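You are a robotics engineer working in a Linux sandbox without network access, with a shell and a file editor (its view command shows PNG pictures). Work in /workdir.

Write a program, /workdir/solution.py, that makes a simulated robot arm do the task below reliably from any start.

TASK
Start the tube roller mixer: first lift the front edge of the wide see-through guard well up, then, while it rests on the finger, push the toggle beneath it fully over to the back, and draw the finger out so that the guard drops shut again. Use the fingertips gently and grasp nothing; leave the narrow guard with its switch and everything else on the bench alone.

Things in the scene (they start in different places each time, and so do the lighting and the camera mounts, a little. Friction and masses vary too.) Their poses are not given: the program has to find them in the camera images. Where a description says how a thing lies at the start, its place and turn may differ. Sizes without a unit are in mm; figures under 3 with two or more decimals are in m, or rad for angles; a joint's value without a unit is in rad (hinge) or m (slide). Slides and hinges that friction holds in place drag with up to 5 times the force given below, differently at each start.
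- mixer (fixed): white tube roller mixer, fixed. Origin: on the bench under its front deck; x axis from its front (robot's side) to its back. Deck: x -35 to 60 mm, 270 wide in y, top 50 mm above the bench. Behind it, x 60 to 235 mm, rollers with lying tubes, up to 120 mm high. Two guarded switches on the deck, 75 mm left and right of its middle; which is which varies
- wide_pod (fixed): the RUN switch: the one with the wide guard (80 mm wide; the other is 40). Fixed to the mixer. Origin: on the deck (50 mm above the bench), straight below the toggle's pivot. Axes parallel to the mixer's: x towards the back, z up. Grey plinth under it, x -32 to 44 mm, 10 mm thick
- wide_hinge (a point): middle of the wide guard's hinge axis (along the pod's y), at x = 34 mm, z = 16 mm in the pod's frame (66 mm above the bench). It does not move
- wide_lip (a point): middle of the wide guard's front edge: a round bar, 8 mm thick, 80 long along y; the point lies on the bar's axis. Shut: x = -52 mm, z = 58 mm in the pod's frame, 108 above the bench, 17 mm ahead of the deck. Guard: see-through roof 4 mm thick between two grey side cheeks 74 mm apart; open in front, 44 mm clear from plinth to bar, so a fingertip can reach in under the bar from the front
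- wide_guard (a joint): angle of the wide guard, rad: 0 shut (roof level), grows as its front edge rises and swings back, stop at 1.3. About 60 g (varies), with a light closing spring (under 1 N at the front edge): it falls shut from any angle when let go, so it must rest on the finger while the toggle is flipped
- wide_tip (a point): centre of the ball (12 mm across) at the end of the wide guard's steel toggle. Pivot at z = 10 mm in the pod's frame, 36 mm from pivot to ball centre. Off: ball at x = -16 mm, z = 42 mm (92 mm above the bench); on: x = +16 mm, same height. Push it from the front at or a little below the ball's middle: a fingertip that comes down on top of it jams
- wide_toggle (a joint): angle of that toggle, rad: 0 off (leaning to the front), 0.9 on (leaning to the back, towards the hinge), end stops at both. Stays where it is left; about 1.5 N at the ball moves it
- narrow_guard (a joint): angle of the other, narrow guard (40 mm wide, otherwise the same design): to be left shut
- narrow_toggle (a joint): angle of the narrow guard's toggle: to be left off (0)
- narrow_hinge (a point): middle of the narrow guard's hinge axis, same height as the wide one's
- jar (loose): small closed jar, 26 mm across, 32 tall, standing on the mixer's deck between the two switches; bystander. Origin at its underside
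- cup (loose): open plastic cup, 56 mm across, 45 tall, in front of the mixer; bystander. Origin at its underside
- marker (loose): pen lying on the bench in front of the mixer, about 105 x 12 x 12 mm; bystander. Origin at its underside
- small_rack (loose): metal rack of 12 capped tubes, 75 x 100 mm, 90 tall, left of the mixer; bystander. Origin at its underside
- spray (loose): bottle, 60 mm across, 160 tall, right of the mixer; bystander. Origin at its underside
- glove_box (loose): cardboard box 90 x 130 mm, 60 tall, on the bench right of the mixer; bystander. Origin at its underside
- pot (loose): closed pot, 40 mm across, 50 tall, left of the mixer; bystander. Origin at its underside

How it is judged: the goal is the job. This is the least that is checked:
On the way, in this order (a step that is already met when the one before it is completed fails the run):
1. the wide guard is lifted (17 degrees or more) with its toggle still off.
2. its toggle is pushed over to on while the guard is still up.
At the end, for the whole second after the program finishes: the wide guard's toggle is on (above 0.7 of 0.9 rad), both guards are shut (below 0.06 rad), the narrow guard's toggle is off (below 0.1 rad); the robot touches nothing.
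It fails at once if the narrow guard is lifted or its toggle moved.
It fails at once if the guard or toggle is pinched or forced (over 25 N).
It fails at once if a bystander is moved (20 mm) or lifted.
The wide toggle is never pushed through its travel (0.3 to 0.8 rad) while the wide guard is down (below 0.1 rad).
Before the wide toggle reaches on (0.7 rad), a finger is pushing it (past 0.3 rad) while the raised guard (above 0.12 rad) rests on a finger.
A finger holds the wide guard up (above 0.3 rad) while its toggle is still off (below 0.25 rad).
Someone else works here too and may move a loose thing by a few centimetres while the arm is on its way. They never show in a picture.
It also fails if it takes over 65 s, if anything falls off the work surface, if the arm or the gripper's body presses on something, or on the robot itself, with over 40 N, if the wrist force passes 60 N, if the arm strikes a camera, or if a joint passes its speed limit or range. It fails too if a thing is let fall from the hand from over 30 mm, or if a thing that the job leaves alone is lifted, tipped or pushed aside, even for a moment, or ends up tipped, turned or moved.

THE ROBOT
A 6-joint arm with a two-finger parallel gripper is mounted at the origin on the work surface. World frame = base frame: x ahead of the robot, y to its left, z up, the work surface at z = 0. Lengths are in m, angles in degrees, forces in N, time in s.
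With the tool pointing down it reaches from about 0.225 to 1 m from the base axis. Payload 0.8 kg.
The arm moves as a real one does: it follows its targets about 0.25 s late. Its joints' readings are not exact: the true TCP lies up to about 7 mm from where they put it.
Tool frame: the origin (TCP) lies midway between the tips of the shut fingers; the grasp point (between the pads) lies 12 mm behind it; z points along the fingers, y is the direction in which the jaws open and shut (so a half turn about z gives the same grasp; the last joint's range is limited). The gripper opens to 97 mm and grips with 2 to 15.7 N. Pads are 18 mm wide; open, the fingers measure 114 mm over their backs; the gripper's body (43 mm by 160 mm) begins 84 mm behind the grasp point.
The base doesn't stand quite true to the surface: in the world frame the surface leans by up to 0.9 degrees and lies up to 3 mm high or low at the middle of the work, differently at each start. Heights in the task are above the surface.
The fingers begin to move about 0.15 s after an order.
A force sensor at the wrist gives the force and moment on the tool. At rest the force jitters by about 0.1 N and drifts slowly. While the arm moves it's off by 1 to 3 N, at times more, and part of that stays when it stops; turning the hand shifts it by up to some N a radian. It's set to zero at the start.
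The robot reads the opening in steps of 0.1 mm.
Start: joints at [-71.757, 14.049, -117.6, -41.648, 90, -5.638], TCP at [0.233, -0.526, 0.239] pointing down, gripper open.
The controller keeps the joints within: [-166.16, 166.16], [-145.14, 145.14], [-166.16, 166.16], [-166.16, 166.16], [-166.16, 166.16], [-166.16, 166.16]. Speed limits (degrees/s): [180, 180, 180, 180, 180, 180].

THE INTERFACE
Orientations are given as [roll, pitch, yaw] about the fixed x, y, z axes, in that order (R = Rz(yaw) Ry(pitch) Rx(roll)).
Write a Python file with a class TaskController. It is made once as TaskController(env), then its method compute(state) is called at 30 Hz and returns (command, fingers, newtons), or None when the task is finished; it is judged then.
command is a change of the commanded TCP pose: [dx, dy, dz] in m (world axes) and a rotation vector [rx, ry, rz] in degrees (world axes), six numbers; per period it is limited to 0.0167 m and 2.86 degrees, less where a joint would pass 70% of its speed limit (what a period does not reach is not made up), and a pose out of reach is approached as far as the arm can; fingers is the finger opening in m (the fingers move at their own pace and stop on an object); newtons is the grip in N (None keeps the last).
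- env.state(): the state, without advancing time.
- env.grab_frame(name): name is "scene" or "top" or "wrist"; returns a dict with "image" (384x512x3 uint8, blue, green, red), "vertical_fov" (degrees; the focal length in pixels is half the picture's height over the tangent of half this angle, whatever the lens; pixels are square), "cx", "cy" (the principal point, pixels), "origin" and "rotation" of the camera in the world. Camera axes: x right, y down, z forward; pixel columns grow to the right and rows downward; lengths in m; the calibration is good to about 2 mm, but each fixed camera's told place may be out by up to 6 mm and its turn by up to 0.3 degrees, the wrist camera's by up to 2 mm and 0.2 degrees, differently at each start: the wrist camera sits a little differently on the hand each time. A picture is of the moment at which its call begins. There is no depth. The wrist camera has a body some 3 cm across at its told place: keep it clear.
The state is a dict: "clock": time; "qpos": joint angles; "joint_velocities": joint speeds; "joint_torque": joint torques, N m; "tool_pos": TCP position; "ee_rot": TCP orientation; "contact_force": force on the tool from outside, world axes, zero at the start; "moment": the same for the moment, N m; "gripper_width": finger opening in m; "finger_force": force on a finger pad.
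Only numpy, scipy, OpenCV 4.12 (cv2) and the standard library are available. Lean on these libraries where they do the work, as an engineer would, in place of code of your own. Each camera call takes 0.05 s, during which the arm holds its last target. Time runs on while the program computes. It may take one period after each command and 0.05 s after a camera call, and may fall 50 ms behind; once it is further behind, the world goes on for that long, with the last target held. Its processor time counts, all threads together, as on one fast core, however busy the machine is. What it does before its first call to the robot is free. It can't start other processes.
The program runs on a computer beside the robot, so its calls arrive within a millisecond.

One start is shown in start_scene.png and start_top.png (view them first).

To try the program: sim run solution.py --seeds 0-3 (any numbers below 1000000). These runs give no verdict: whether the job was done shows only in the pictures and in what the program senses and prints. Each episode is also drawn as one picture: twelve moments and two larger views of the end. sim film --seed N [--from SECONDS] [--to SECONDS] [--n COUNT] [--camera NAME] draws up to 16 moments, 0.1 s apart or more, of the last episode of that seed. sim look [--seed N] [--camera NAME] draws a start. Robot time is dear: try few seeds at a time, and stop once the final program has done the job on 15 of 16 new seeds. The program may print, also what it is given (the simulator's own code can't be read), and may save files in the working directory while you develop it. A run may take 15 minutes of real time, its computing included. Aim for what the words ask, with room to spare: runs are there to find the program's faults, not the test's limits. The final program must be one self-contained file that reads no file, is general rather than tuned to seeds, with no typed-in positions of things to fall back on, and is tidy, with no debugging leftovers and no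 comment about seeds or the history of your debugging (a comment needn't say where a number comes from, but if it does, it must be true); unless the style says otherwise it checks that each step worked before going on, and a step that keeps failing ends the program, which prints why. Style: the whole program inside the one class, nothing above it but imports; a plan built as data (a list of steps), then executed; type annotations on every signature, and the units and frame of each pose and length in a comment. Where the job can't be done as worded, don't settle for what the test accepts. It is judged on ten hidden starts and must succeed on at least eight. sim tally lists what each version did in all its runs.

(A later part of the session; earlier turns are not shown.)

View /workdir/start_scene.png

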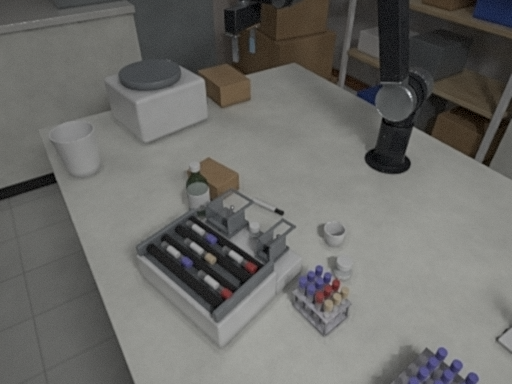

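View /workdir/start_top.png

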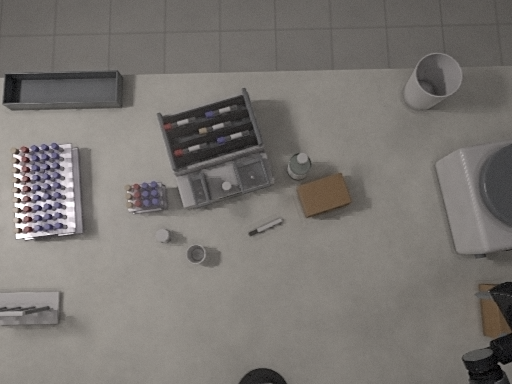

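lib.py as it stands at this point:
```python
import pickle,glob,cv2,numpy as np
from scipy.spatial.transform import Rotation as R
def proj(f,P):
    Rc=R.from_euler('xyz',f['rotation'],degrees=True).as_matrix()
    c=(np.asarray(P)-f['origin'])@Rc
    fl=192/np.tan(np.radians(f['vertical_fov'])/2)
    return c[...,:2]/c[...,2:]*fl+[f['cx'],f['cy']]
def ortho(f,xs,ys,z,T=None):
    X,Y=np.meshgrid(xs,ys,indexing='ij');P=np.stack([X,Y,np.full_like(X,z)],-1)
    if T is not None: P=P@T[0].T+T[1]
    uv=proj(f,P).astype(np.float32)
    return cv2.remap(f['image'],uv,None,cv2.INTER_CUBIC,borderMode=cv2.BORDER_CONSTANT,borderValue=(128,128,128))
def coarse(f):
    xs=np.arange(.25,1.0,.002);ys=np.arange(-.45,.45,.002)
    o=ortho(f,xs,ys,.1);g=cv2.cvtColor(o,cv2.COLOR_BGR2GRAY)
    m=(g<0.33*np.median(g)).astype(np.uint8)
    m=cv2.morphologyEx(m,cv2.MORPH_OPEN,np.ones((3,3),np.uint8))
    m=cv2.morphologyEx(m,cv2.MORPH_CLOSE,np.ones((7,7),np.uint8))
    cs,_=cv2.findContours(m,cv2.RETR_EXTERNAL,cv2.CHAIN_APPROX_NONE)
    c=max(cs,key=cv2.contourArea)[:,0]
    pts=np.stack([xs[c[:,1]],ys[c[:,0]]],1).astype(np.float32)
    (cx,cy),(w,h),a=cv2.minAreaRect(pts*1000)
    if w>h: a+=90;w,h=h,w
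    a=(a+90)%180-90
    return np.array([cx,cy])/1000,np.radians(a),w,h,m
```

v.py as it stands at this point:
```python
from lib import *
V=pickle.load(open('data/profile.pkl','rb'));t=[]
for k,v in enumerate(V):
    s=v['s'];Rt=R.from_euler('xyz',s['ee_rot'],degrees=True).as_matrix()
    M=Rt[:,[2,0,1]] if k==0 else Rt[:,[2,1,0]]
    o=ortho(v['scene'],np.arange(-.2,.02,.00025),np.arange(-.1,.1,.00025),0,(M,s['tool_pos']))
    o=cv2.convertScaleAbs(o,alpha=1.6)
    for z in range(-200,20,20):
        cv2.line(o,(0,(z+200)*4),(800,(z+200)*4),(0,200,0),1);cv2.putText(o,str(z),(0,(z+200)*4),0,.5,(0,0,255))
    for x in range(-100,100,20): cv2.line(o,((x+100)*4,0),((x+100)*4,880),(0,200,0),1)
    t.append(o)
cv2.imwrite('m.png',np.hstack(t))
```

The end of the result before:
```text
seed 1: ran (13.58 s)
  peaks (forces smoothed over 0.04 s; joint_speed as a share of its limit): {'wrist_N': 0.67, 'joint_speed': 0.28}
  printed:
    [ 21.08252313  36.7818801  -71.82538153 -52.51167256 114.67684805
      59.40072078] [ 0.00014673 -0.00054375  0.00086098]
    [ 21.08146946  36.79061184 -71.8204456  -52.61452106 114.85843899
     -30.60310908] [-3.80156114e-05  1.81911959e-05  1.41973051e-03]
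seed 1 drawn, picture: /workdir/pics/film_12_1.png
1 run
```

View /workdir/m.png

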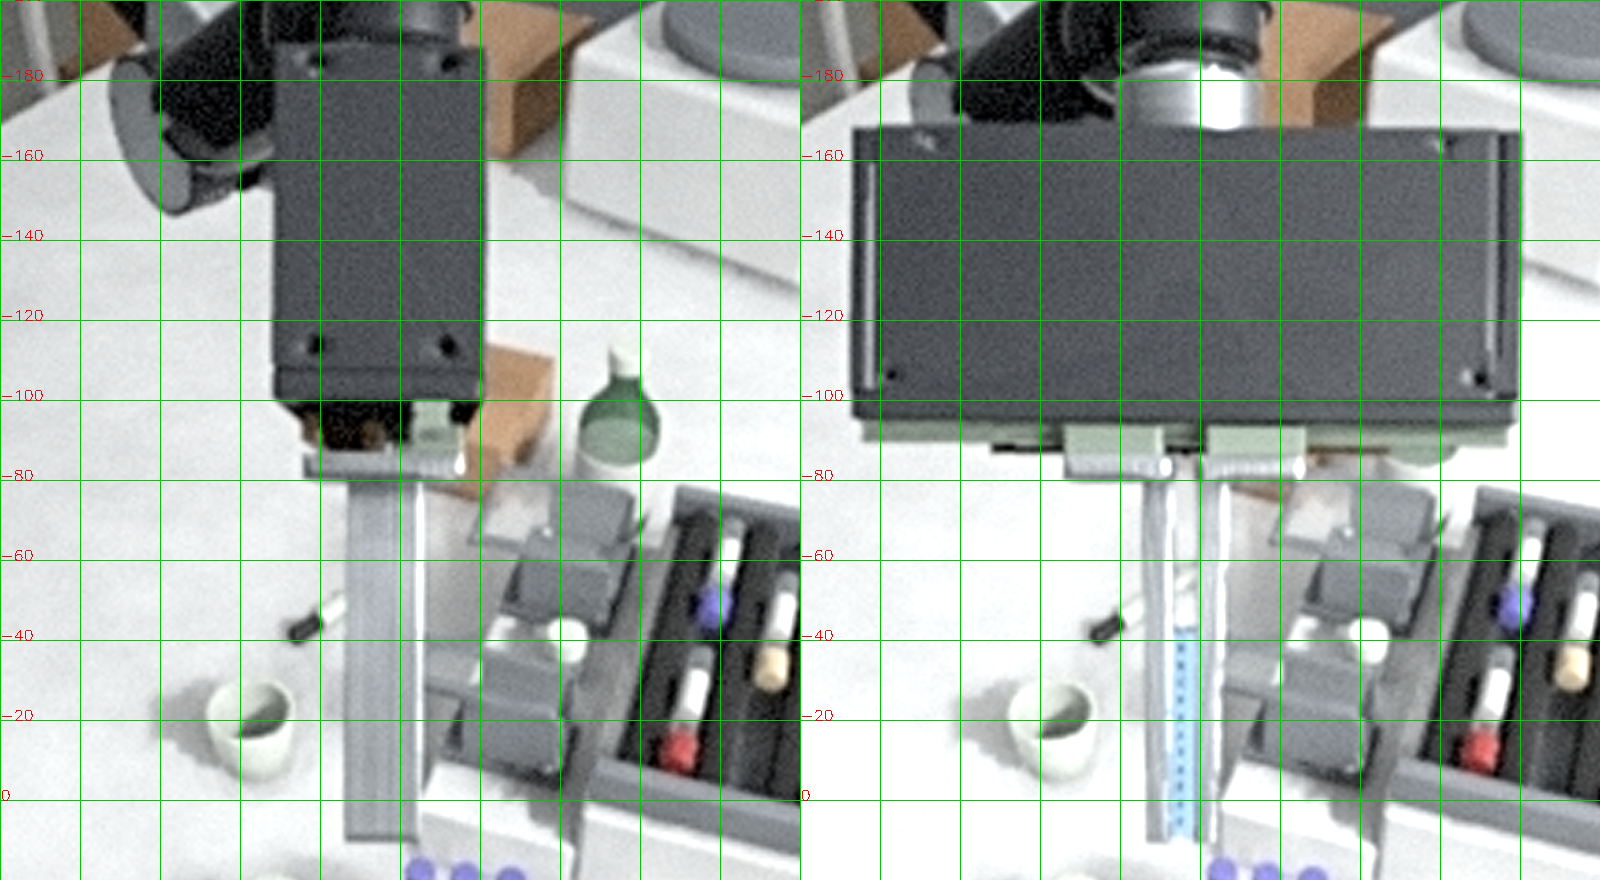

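```bash
cd /workdir; cat > fit.py <<'E'
from lib import *
from scipy import ndimage, optimize
def edges(y0,half,zt=60,inner=7,xb=36):
    E=[]
    for sg in(1,-1):
        for y in (half,half-inner):
            for a,b in((-46,-32),(-30,0),(0,xb-6)):
                E.append([(a,y0+sg*y,zt),(b,y0+sg*y,zt)])
    for x in(-56,-48):
        h=half-(2 if x<-50 else 9)
        E.append([(x,y0-h,58),(x,y0,58)]);E.append([(x,y0,58),(x,y0+h,58)])
    return np.array(E,float)/1000
def prep(f,s):
    g=np.log(cv2.cvtColor(f['image'],cv2.COLOR_BGR2GRAY).astype(np.float32)+8)
    g=cv2.GaussianBlur(g,(0,0),s)
    return cv2.Sobel(g,cv2.CV_32F,1,0)/8*s,cv2.Sobel(g,cv2.CV_32F,0,1)/8*s
def score(X,E,fs,G):
    X=np.asarray(X).reshape(4,-1)
    Rm=R.from_euler('z',X[3][:,None]).as_matrix()
    W=np.einsum('nij,ekj->neki',Rm,E)+X[:3].T[:,None,None]
    tot=0
    for f,(gx,gy) in zip(fs,G):
        uv=proj(f,W);d=uv[:,:,1]-uv[:,:,0]
        P=uv[:,:,:1]+np.linspace(0,1,8)[:,None]*d[:,:,None]
        d/=np.linalg.norm(d,axis=-1,keepdims=True)
        c=[P[...,1],P[...,0]]
        v=ndimage.map_coordinates(gx,c,order=1).mean(-1)*d[...,1]-ndimage.map_coordinates(gy,c,order=1).mean(-1)*d[...,0]
        tot=tot+np.sqrt(np.abs(v)).mean(-1)
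    return -tot/len(fs)
if __name__=='__main__':
  t=[]
  for fn in sorted(glob.glob('data/views*')):
    d=pickle.load(open(fn,'rb'));x0=np.r_[d['o'],d['a']]
    for idx in ([0],[2],[3],[4],[5],[0,2,3,4,5]):
        fs=[d['V'][i]['wrist'] for i in idx];G=[prep(f,1.2) for f in fs]
        E=np.r_[edges(-75,40),edges(75,20)]
        if idx in([2],[3]):E=edges(-75,40)
        if idx in([4],[5]):E=edges(75,20)
        b=np.array([.02,.02,.015,.06])
        r=optimize.differential_evolution(score,np.c_[x0-b,x0+b],args=(E,fs,G),vectorized=True,updating='deferred',popsize=40,maxiter=80,tol=1e-4,polish=False,rng=0)
        print(idx,np.round((r.x-x0)*[1e3,1e3,1e3,57.3],1),r.fun)
    T=(R.from_euler('z',r.x[3]).as_matrix(),r.x[:3])
    row=[]
    for i in (0,2,3):
        o=ortho(d['V'][i]['wrist'],np.arange(.06,-.07,-.00025),np.arange(-.015,-.135,-.00025),.06,T)
        for x in range(-60,60,10): cv2.line(o,(0,(60-x)*4),(15,(60-x)*4),(0,0,255))
        for e in E[:16]:
            p=[(int((-15-q[1]*1e3)*4),int((60-q[0]*1e3)*4)) for q in e];[cv2.circle(o,q,1,(0,255,0),-1) for q in p]
        row.append(o)
    t.append(np.hstack(row))
  cv2.imwrite('m.png',np.vstack(t))
E
time python fit.py
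```

View /workdir/m.png

```text
[0] [-10.2  -7.1   0.4  -0.3] -0.2727995399864291
[2] [-10.1  -8.    0.5  -0.8] -0.2509324645466279
[3] [-10.3  -7.7   0.3  -0.5] -0.31623384734006815
[4] [-10.3  -7.   -1.7   0.2] -0.3243511418389784
[5] [-13.3  -5.5   6.7  -0.8] -0.2578924529111244
[0, 2, 3, 4, 5] [-10.5  -7.1   1.1  -0.3] -0.21135560224993225
[0] [-5.8 -8.2  6.4 -0.2] -0.2736514799475408
[2] [-6.  -8.9  7.2 -0.7] -0.23205731908006605
[3] [-6.  -8.8  6.6 -0.2] -0.2989536524772627
[4] [-5.9 -8.5  4.8  0.1] -0.3157783640487628
[5] [-4.8 -8.8  2.8 -0.6] -0.24844929039961905
[0, 2, 3, 4, 5] [-6.1 -8.3  7.  -0.2] -0.19678353347711292
[0] [ 15.  -15.8   0.8  -0.6] -0.21734905037544977
[2] [ 14.2 -13.5  -9.3  -0.3] -0.20590458993177563
[3] [ 12.6 -16.    5.1  -1.1] -0.1833807955453841
[4] [ 11.3 -15.2   0.5  -0.7] -0.2046410489284953
[5] [  8.9 -14.6   0.1  -0.4] -0.23493127048687762
[0, 2, 3, 4, 5] [ 14.6 -15.7   1.9  -0.6] -0.1589826385778123

real	0m8.317s
user	0m8.422s
sys	0m0.402s
```

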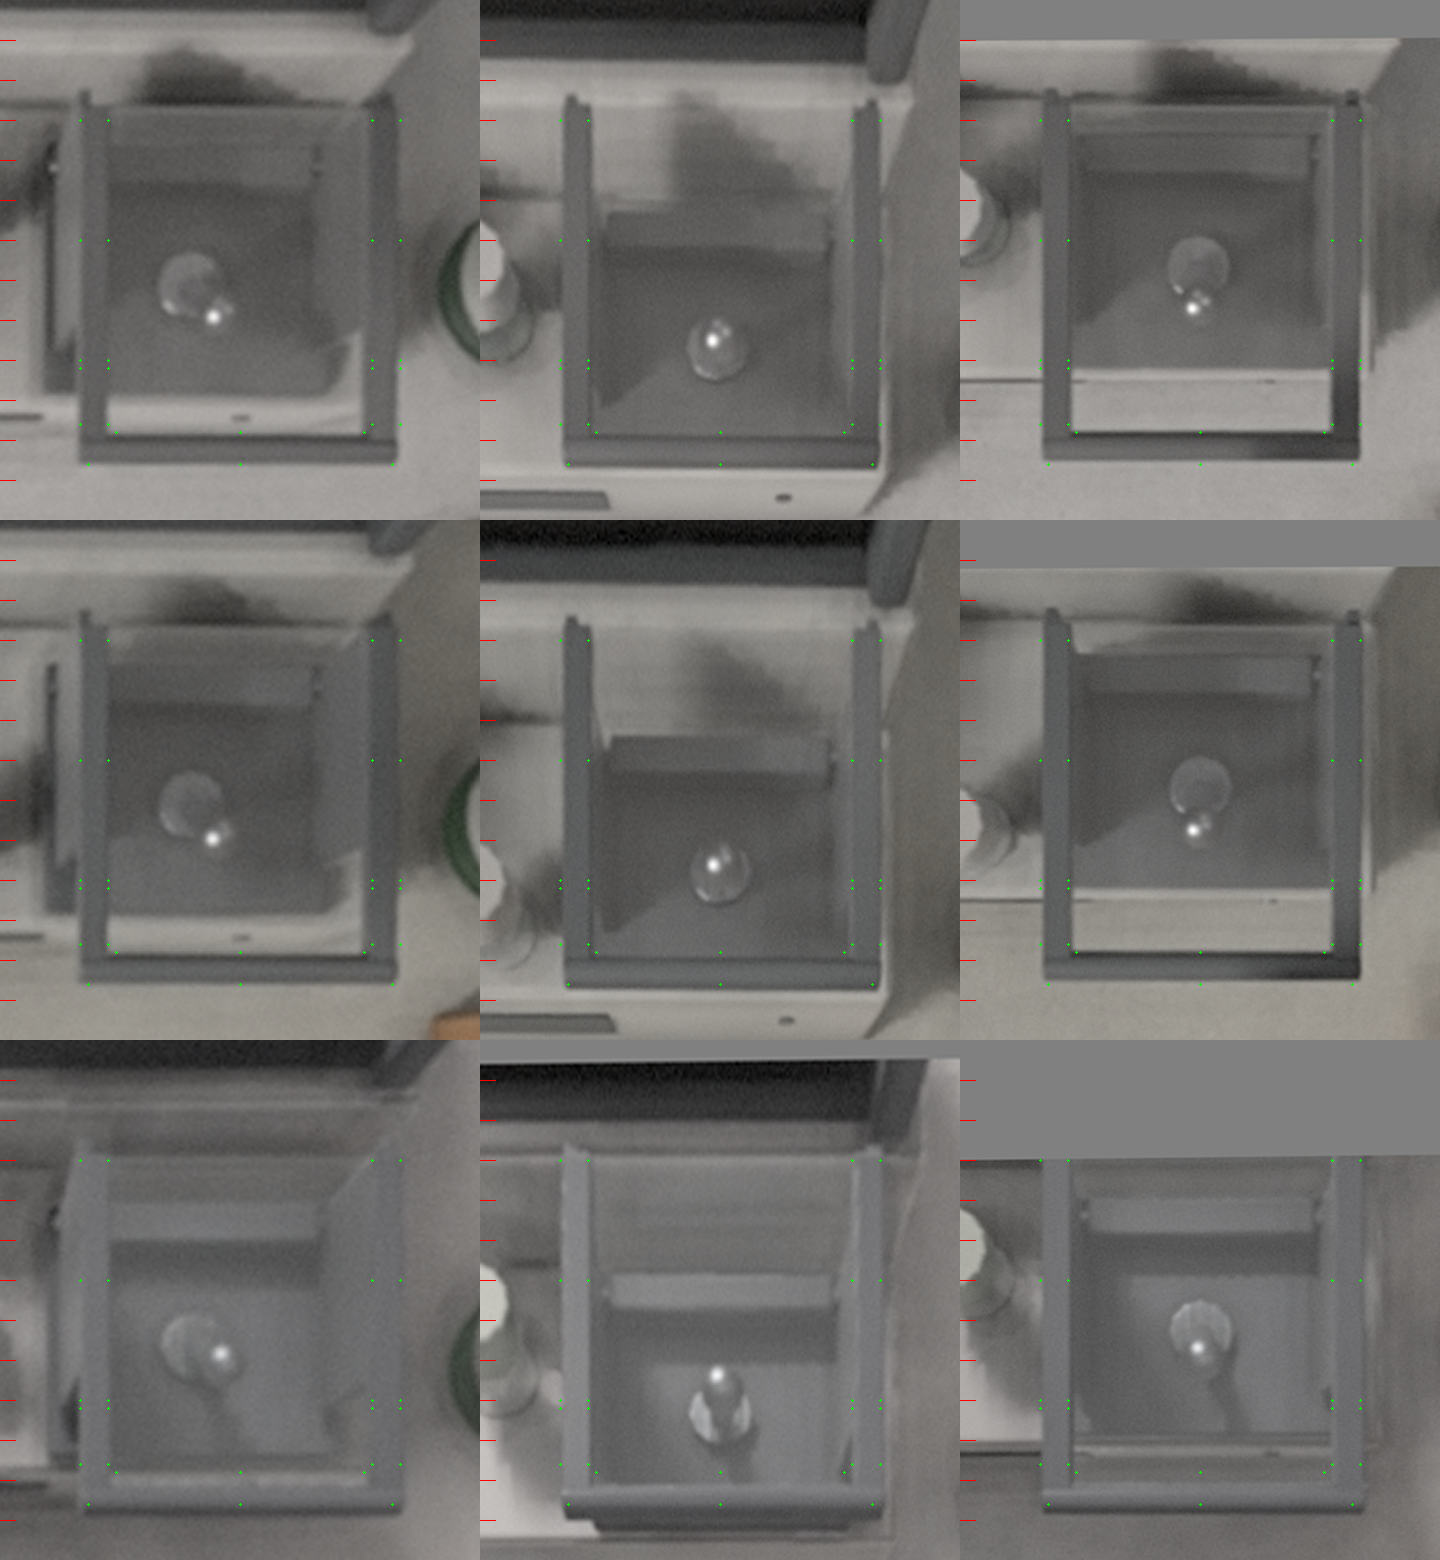

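```bash
cd /workdir; cat > v.py <<'E'
from lib import *
fs=sorted(glob.glob('data/views*'))
off=[(-10.3,-7.5,0.3,-.4),(-6,-8.6,6.6,-.2),(12.6,-16,5,-.7)]
rows=[]
for k in (0,2):
    d=pickle.load(open(fs[k],'rb'));x=np.r_[d['o'],d['a']]+np.array(off[k])/[1e3,1e3,1e3,57.3]
    T=(R.from_euler('z',x[3]).as_matrix(),x[:3])
    for i,z in((0,.010),(1,.010),(3,.010)):
        o=ortho(d['V'][i]['wrist'],np.arange(.06,-.06,-1/3000),np.arange(.15,-.15,-1/3000),z,T)
        o=cv2.convertScaleAbs(o,alpha=1.8,beta=-70)
        for xx in range(-60,60,10):
            for yy in range(-145,150,10): cv2.circle(o,((150-yy)*3,(60-xx)*3),1,(0,0,255) if xx==0 or abs(yy)==75 else (0,200,0),-1)
        rows.append(o[:360,:900])
cv2.imwrite('m.png',np.hstack([np.vstack(rows[:3]),np.vstack(rows[3:])]))
E
python v.py
```

View /workdir/m.png

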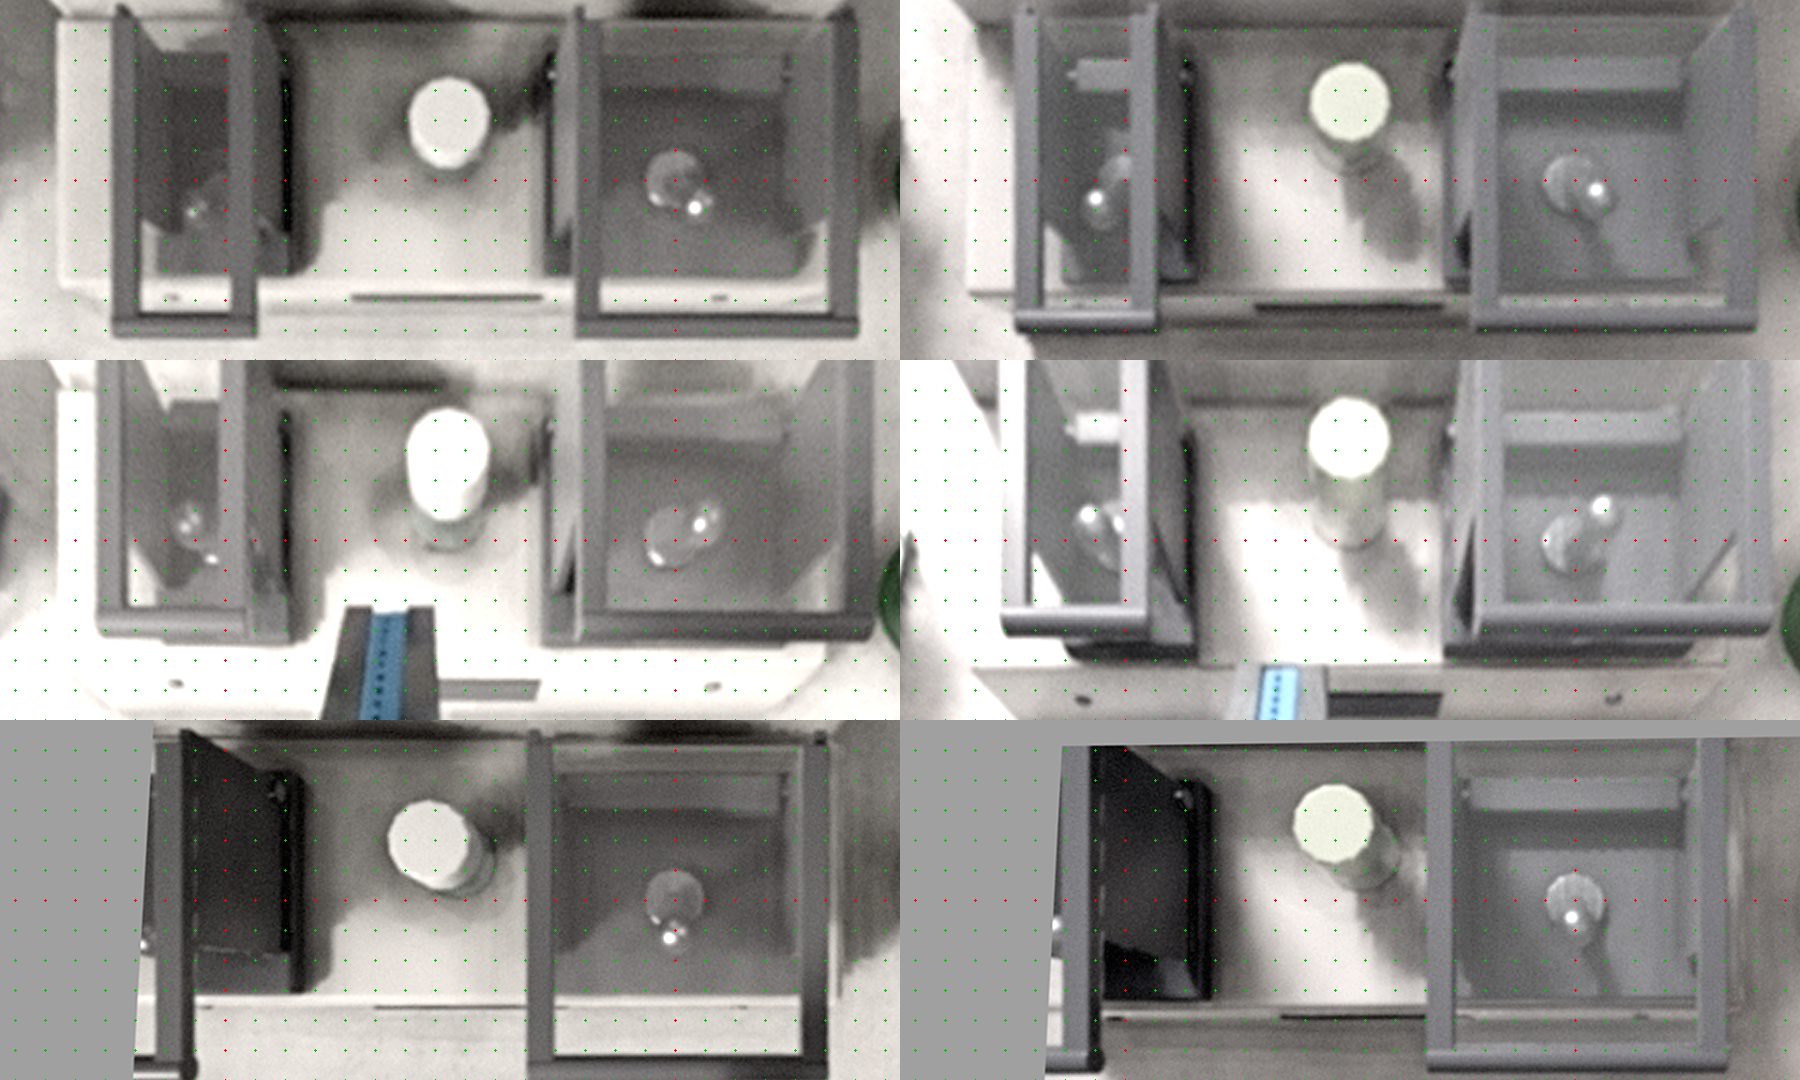

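```bash
cd /workdir; cat > fit2.py <<'E'
from lib import *
from scipy import ndimage, optimize
import time
def edges(y0,half,extra=True,zt=60,inner=7):
    E=[]
    for sg in(1,-1):
        for y in (half,half-inner):
            for a,b in((-46,-32),(-30,0),(0,30)):
                E.append([(a,sg*y,zt),(b,sg*y,zt)])
        for x,h in((-56,half-2),(-48,half-9)):
            E.append([(x,0,58),(x,sg*h/2,58)]);E.append([(x,sg*h/2,58),(x,sg*h,58)])
        if extra: E.append([(-32,0,4),(-32,sg*(half-9),4)])
    return (np.array(E,float)+[0,y0,0])/1000
def prep(f,s,cw):
    im=f['image'].astype(np.float32);g=im.mean(-1)
    ch=np.dstack([g,cw*(im[...,0]-im[...,2])])/(cv2.GaussianBlur(g,(0,0),8)+10)[...,None]
    ch=cv2.GaussianBlur(ch,(0,0),s)
    return np.dstack([cv2.Sobel(ch,cv2.CV_32F,1,0),cv2.Sobel(ch,cv2.CV_32F,0,1)])/8
def score(X,E,fs,G):
    X=np.asarray(X).reshape(4,-1)
    Rm=R.from_euler('z',X[3][:,None]).as_matrix()
    W=E.reshape(-1,3)@Rm.transpose(0,2,1)+X[:3].T[:,None]
    tot=0
    for f,g in zip(fs,G):
        uv=proj(f,W).reshape(-1,2,2).astype(np.float32);d=uv[:,1]-uv[:,0]
        P=uv[:,:1]+np.linspace(0,1,12,dtype=np.float32)[:,None]*d[:,None]
        d/=np.linalg.norm(d,axis=-1,keepdims=True)
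        v=cv2.remap(g,P.reshape(X.shape[1],-1,2),None,cv2.INTER_LINEAR).reshape(-1,12,4).mean(1)
        v=np.linalg.norm(v[:,:2]*d[:,1:]-v[:,2:]*d[:,:1],axis=1)
        tot=tot+np.sqrt(v).reshape(X.shape[1],-1).mean(-1)
    return -tot/len(fs)
if __name__=='__main__':
 for s,cw,ex in((1.0,0,False),(1.0,2,False),(1.0,2,True),(.7,2,True)):
  print(s,cw,ex)
  for fn in sorted(glob.glob('data/views*')):
    d=pickle.load(open(fn,'rb'));x0=np.r_[d['o'],d['a']];out=''
    for idx in ([0],[2],[3],[0,3]):
        fs=[d['V'][i]['wrist'] for i in idx];G=[prep(f,s,cw) for f in fs]
        E=np.r_[edges(-75,40,ex),edges(75,20,ex)]
        if idx!=[0]:E=edges(-75,40,ex)
        b=np.array([.025,.025,.015,.06]);t=time.process_time()
        r=optimize.differential_evolution(score,np.c_[x0-b,x0+b],args=(E,fs,G),vectorized=True,updating='deferred',popsize=40,maxiter=80,tol=1e-3,polish=False,rng=0)
        p=r.x[:3]+R.from_euler('z',r.x[3]).apply([0,-.075,0])-x0[:3]-R.from_euler('z',x0[3]).apply([0,-.075,0])
        out+=f"{np.round(p*1e3,1)} {57.3*(r.x[3]-x0[3]):.1f} {r.fun:.3f} | "
    print(out,time.process_time()-t)
E
time python fit2.py
```

```text
1.0 0 False
[-10.5  -7.   -0.1] -0.3 -0.263 | [-10.9  -7.2   0.6] -0.8 -0.239 | [-10.8  -7.3  -0.4] -0.4 -0.296 | [-10.8  -7.3  -0.8] -0.5 -0.275 |  0.25538984099999973
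[-6.2 -8.2  5.8] -0.3 -0.260 | [-7.  -8.5  7.2] -0.7 -0.229 | [-6.5 -9.1  5. ] -0.5 -0.288 | [-6.5 -8.9  4.4] -0.4 -0.270 |  0.24923118700000035
[ 14.3 -15.6   0.3] -0.6 -0.210 | [ 14.6 -13.4 -11. ] -1.0 -0.192 | [ 11.2 -15.6   5. ] -1.0 -0.185 | [ 14.  -15.5   1.4] -0.8 -0.166 |  0.2931782249999997
1.0 2 False
[-10.5  -7.   -0.2] -0.3 -0.264 | [-10.9  -7.2   0.6] -0.8 -0.241 | [-11.   -7.4  -0.9] -0.6 -0.299 | [-11.   -7.3  -1.5] -0.6 -0.278 |  0.24850910899999956
[-6.2 -8.2  5.7] -0.3 -0.267 | [-6.9 -8.5  7. ] -0.7 -0.234 | [-6.5 -9.   5.1] -0.5 -0.294 | [-6.5 -9.   4.5] -0.4 -0.278 |  0.2424802020000003
[ 14.2 -15.7   1.1] -0.6 -0.219 | [  8.3 -14.5   1.7] -0.5 -0.196 | [ 11.2 -15.6   5.3] -0.9 -0.197 | [ 11.2 -14.8   0.8] -0.5 -0.181 |  0.27787784299999974
1.0 2 True
[-10.5  -6.9  -0.2] -0.3 -0.261 | [-10.8  -7.2   0.6] -0.8 -0.236 | [-11.   -7.4  -0.9] -0.6 -0.296 | [-11.   -7.4  -1.4] -0.6 -0.276 |  0.3007902920000003
[-6.2 -8.2  5.6] -0.3 -0.266 | [-6.9 -8.5  7.1] -0.7 -0.227 | [-6.4 -9.1  5.3] -0.4 -0.292 | [-6.5 -9.   4.5] -0.5 -0.278 |  0.26986600200000055
[ 14.1 -15.7   1.1] -0.6 -0.209 | [  4.9 -14.3   4.1] -1.4 -0.196 | [ 11.2 -15.6   5.4] -0.8 -0.189 | [ 11.2 -14.9   0.8] -0.6 -0.173 |  0.292276149000001
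0.7 2 True
[-10.5  -7.   -0.1] -0.3 -0.278 | [-10.8  -7.2   0.6] -0.8 -0.256 | [-10.9  -7.4  -0.9] -0.5 -0.318 | [-10.9  -7.3  -1.4] -0.6 -0.295 |  0.2832897439999993
[-6.2 -8.3  5.5] -0.3 -0.283 | [-6.9 -8.5  7. ] -0.7 -0.248 | [-6.5 -9.   5.2] -0.4 -0.312 | [-6.4 -8.9  4.5] -0.4 -0.296 |  0.2799135350000004
[ 13.8 -15.5   1.9] -0.7 -0.221 | [  4.8 -14.4   4.2] -1.4 -0.208 | [ 11.2 -15.6   5.1] -1.0 -0.204 | [ 11.2 -15.    0.5] -0.5 -0.185 |  0.2681316890000005

real	0m11.552s
user	0m12.019s
sys	0m0.268s
```

```bash
cd /workdir; cat > v.py <<'E'
from fit2 import *
d=pickle.load(open(sorted(glob.glob('data/views*'))[2],'rb'));x0=np.r_[d['o'],d['a']]
t=[]
for i in (0,2,3):
    fs=[d['V'][i]['wrist']];G=[prep(f,.8,2) for f in fs]
    E=np.r_[edges(-75,40,0),edges(75,20,0)] if i==0 else edges(-75,40,0)
    b=np.array([.025,.025,.015,.06])
    r=optimize.differential_evolution(score,np.c_[x0-b,x0+b],args=(E,fs,G),vectorized=True,updating='deferred',popsize=40,maxiter=80,tol=1e-3,polish=False,rng=0)
    uv=proj(fs[0],R.from_euler('z',r.x[3]).apply(E.reshape(-1,3))+r.x[:3])
    im=cv2.resize(cv2.convertScaleAbs(fs[0]['image'],alpha=2,beta=-100),None,fx=5,fy=5,interpolation=cv2.INTER_CUBIC)
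    for p in uv: cv2.circle(im,tuple(((p+.5)*5-.5).round().astype(int)),2,(0,0,255),-1)
    t.append(im[150:1050,500:2200] if i==0 else im[50:950,850:1700])
cv2.imwrite('m.png',np.vstack([t[0],np.hstack(t[1:])]))
E
python v.py
```

View /workdir/m.png

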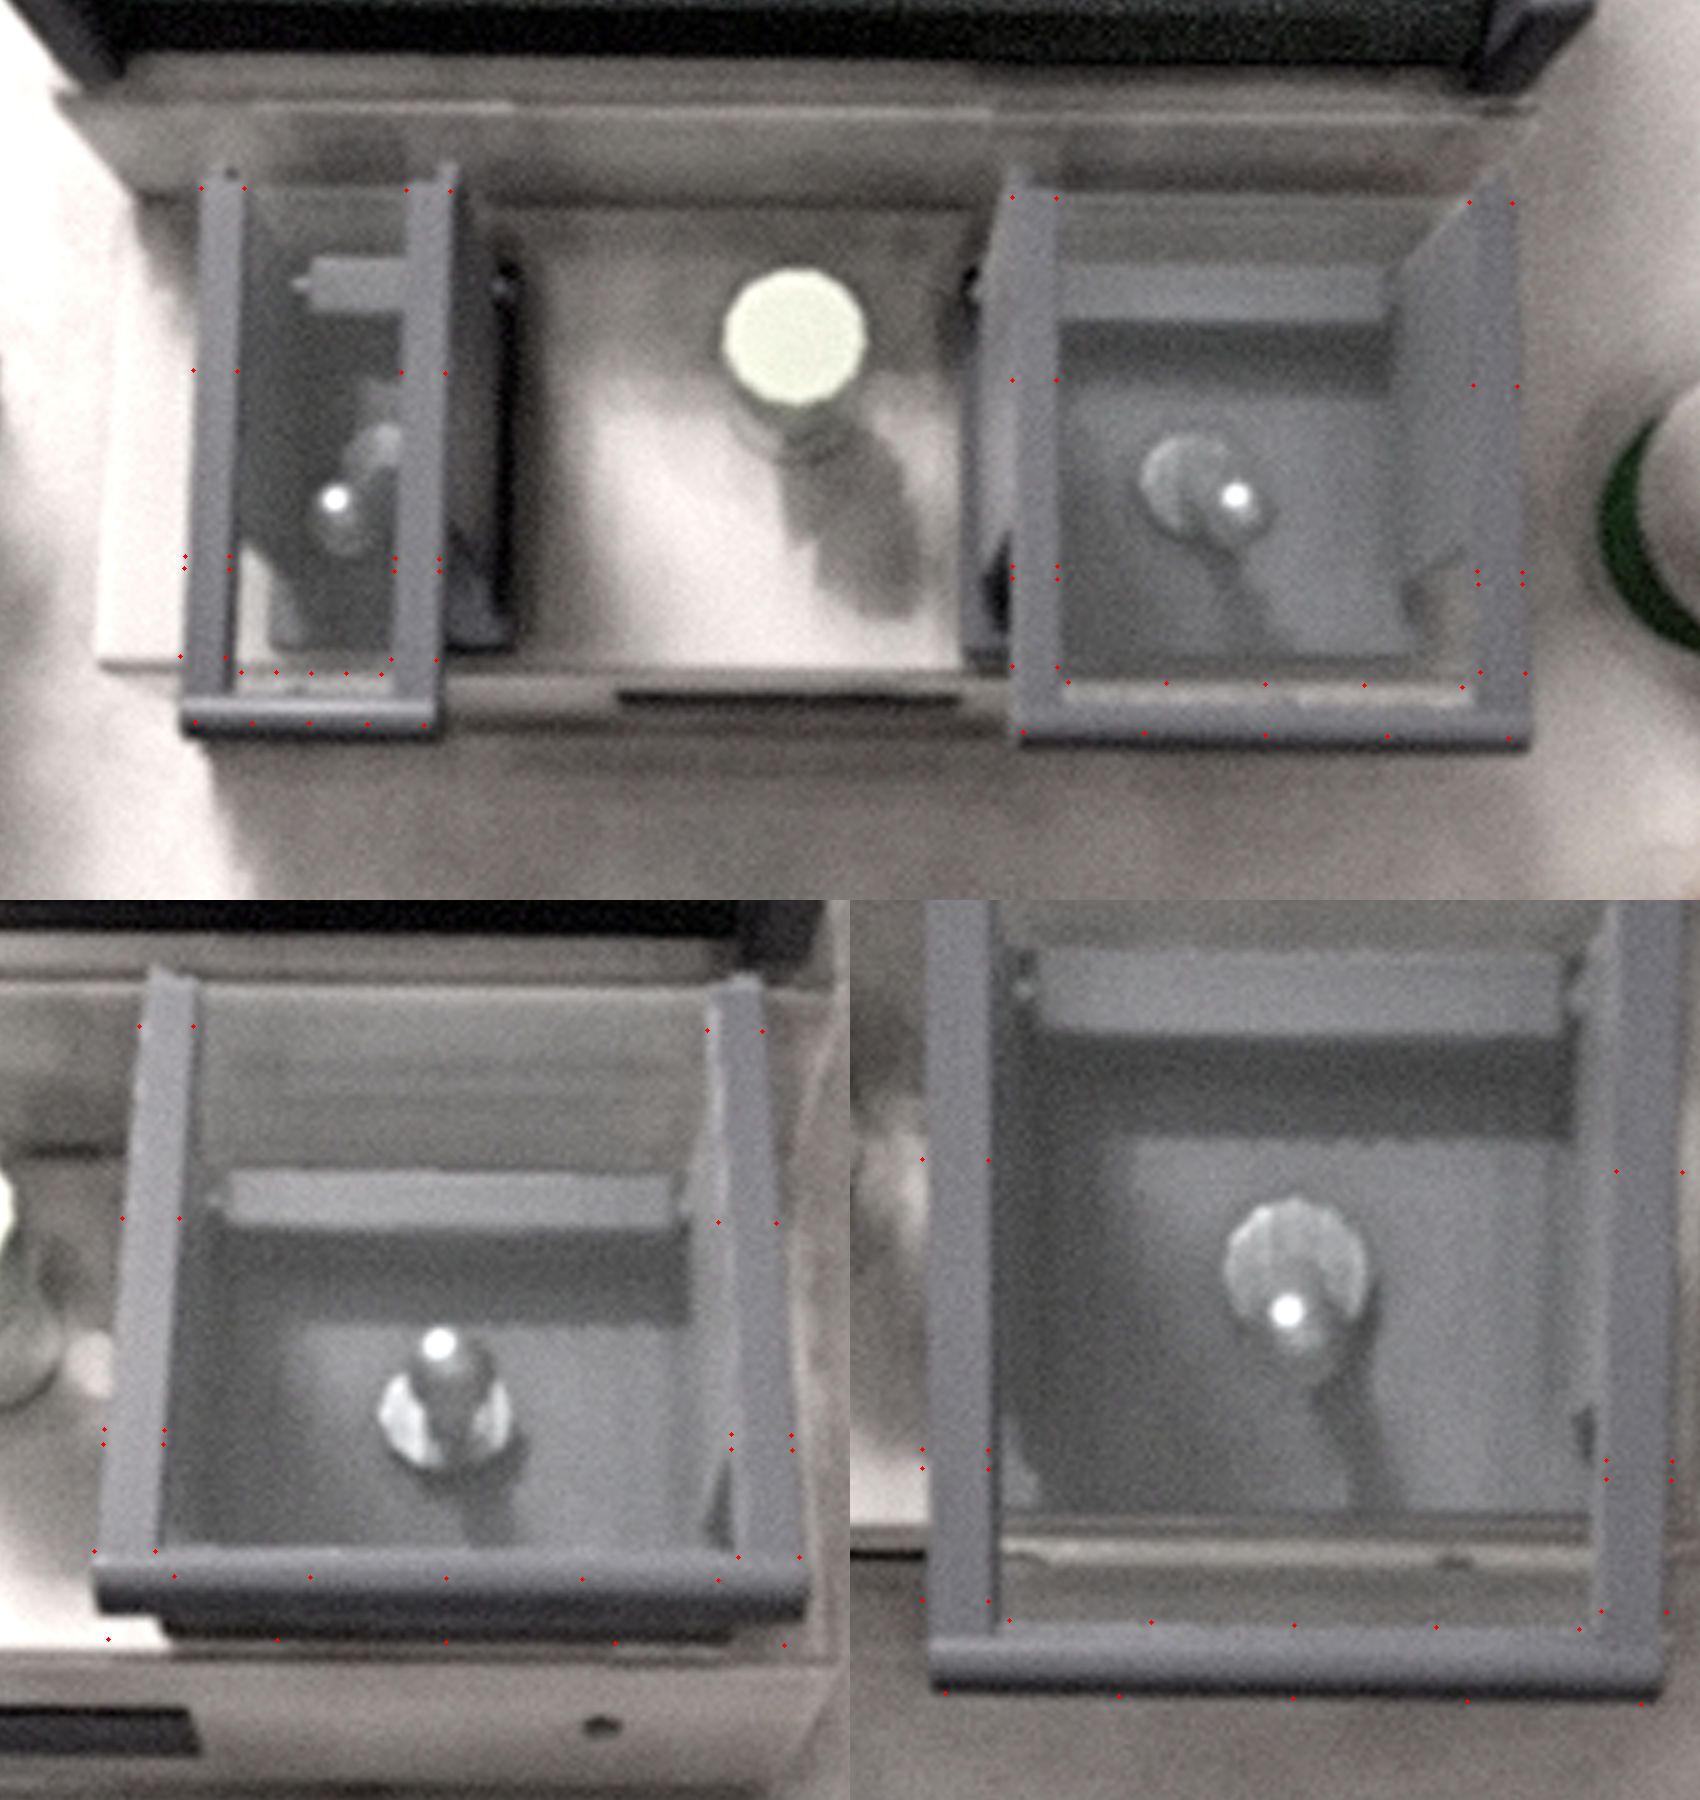

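```bash
cd /workdir; cat > fit3.py <<'E'
from lib import *
from fit2 import prep
from scipy import optimize
def edges(y0,half,q):
    do,di,zt,rb,bx,bz,rc,zc,px,pz=q
    E=[];S=[]
    for sg in(1,-1):
        for y in (half-do,half-di):
            for a,b in((-46,-32),(-30,0),(0,30)):
                E.append([(a,sg*y,zt),(b,sg*y,zt)]);S.append(0)
    for x,z,h,s in((-52-rb,58,half-2,1),(-52+rb,58,half-9,0),(px,pz,half-10,0),(bx,bz,half-12,0)):
        ys=np.linspace(-h,h,5 if z==58 else 3)
        for a,b in zip(ys,ys[1:]):E.append([(x,a,z),(x,b,z)]);S.append(s)
    return (np.array(E,float)+[0,y0,0])/1000,np.array(S)
def score(X,ES,fs,G):
    E,S=ES
    X=np.asarray(X).reshape(4,-1)
    Rm=R.from_euler('z',X[3][:,None]).as_matrix()
    W=E.reshape(-1,3)@Rm.transpose(0,2,1)+X[:3].T[:,None]
    tot=0
    for f,g in zip(fs,G):
        uv=proj(f,W).reshape(-1,2,2).astype(np.float32);d=uv[:,1]-uv[:,0]
        P=uv[:,:1]+np.linspace(0,1,12,dtype=np.float32)[:,None]*d[:,None]
        d/=np.linalg.norm(d,axis=-1,keepdims=True)
        v=cv2.remap(g,P.reshape(X.shape[1],-1,2),None,cv2.INTER_LINEAR).reshape(-1,12,4).mean(1)
        v=(v[:,:2]*d[:,1:]-v[:,2:]*d[:,:1]).reshape(X.shape[1],-1,2)
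        m=np.linalg.norm(v,axis=2)*(v[...,0]*S>=0)
        tot=tot+np.sqrt(m).mean(-1)
    return -tot/len(fs)
def both(q):
    a,b=edges(-75,40,q),edges(75,20,q);return np.r_[a[0],b[0]],np.r_[a[1],b[1]]
def de(x0,b,*a):
    return optimize.differential_evolution(score,np.c_[x0-b,x0+b],args=a,vectorized=True,updating='deferred',popsize=40,maxiter=80,tol=1e-3,polish=False,rng=0)
if __name__=='__main__':
  q0=np.array([.5,7,60,4,28,21,9,13,-32,4.])
  for fn in sorted(glob.glob('data/views*')):
    d=pickle.load(open(fn,'rb'));x0=np.r_[d['o'],d['a']];out=''
    F=[v['wrist'] for v in d['V']];G=[prep(f,.8,2) for f in F]
    for idx in ([0],[2],[3],[0,3],[0,1,2,3]):
        r=de(x0,np.array([.025,.025,.015,.06]),both(q0) if idx==[0] else edges(-75,40,q0),[F[i] for i in idx],[G[i] for i in idx])
        p=r.x[:3]+R.from_euler('z',r.x[3]).apply([0,-.075,0])-x0[:3]-R.from_euler('z',x0[3]).apply([0,-.075,0])
        out+=f"{np.round(p*1e3,1)} {57.3*(r.x[3]-x0[3]):.1f} {r.fun:.3f} | "
    print(out)
    def f(v):
        X=r.x+v[:4]/[1e3,1e3,1e3,100];q=v[4:]
        return (score(X,edges(-75,40,q),[F[i] for i in(0,1,2,3)],[G[i] for i in(0,1,2,3)])+score(X,edges(75,20,q),[F[i] for i in(0,4,5,6)],[G[i] for i in(0,4,5,6)]))[0]
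    v0=np.r_[0,0,0,0,q0];b=np.r_[3,3,3,1,1.5,1.5,3,1,6,8,.01,.01,2,6]
    rr=optimize.differential_evolution(f,np.c_[v0-b,v0+b],popsize=8,maxiter=80,rng=0,polish=False,tol=1e-3)
    print('   ',np.round(rr.x,1),rr.fun)
E
time python fit3.py
```

```text
[-10.4  -6.9  -0.3] -0.3 -0.257 | [-11.1  -7.    1.3] -0.8 -0.238 | [-10.7  -7.2   1.2] -0.3 -0.295 | [-10.7  -7.1   0.3] -0.3 -0.273 | [-10.7  -7.1  -0.1] -0.5 -0.248 | 
    [ -0.3   0.3   0.8   0.5  -0.1   7.3  59.    4.1  28.4  18.4   9.   13.
 -32.   -1.8] -0.5119625329971313
[-6.3 -7.7  7.6] -0.4 -0.264 | [-7.4 -8.4  8.1] -0.7 -0.228 | [-6.2 -8.7  7.5] -0.1 -0.290 | [-6.3 -8.5  6. ] 0.0 -0.275 | [-6.4 -8.9  5.1] -0.2 -0.243 | 
    [  0.1   0.5   0.6  -0.1  -0.    7.2  60.1   4.1  28.9  18.5   9.   13.
 -31.7  -0.9] -0.5092188119888306
[ 10.6 -14.6   2.1] -0.5 -0.197 | [  6.4 -14.7   5.7] -0.5 -0.204 | [ 11.2 -15.4   3.9] -0.6 -0.198 | [ 11.2 -14.8   1.2] -0.8 -0.183 | [ 11.3 -14.9   1.7] -0.8 -0.177 | 
    [ -0.6   0.    0.6   0.7  -0.2   7.1  58.7   4.2  28.9  18.4   9.   13.
 -34.    4.9] -0.4022197127342224

real	0m22.155s
user	0m22.749s
sys	0m0.132s
```

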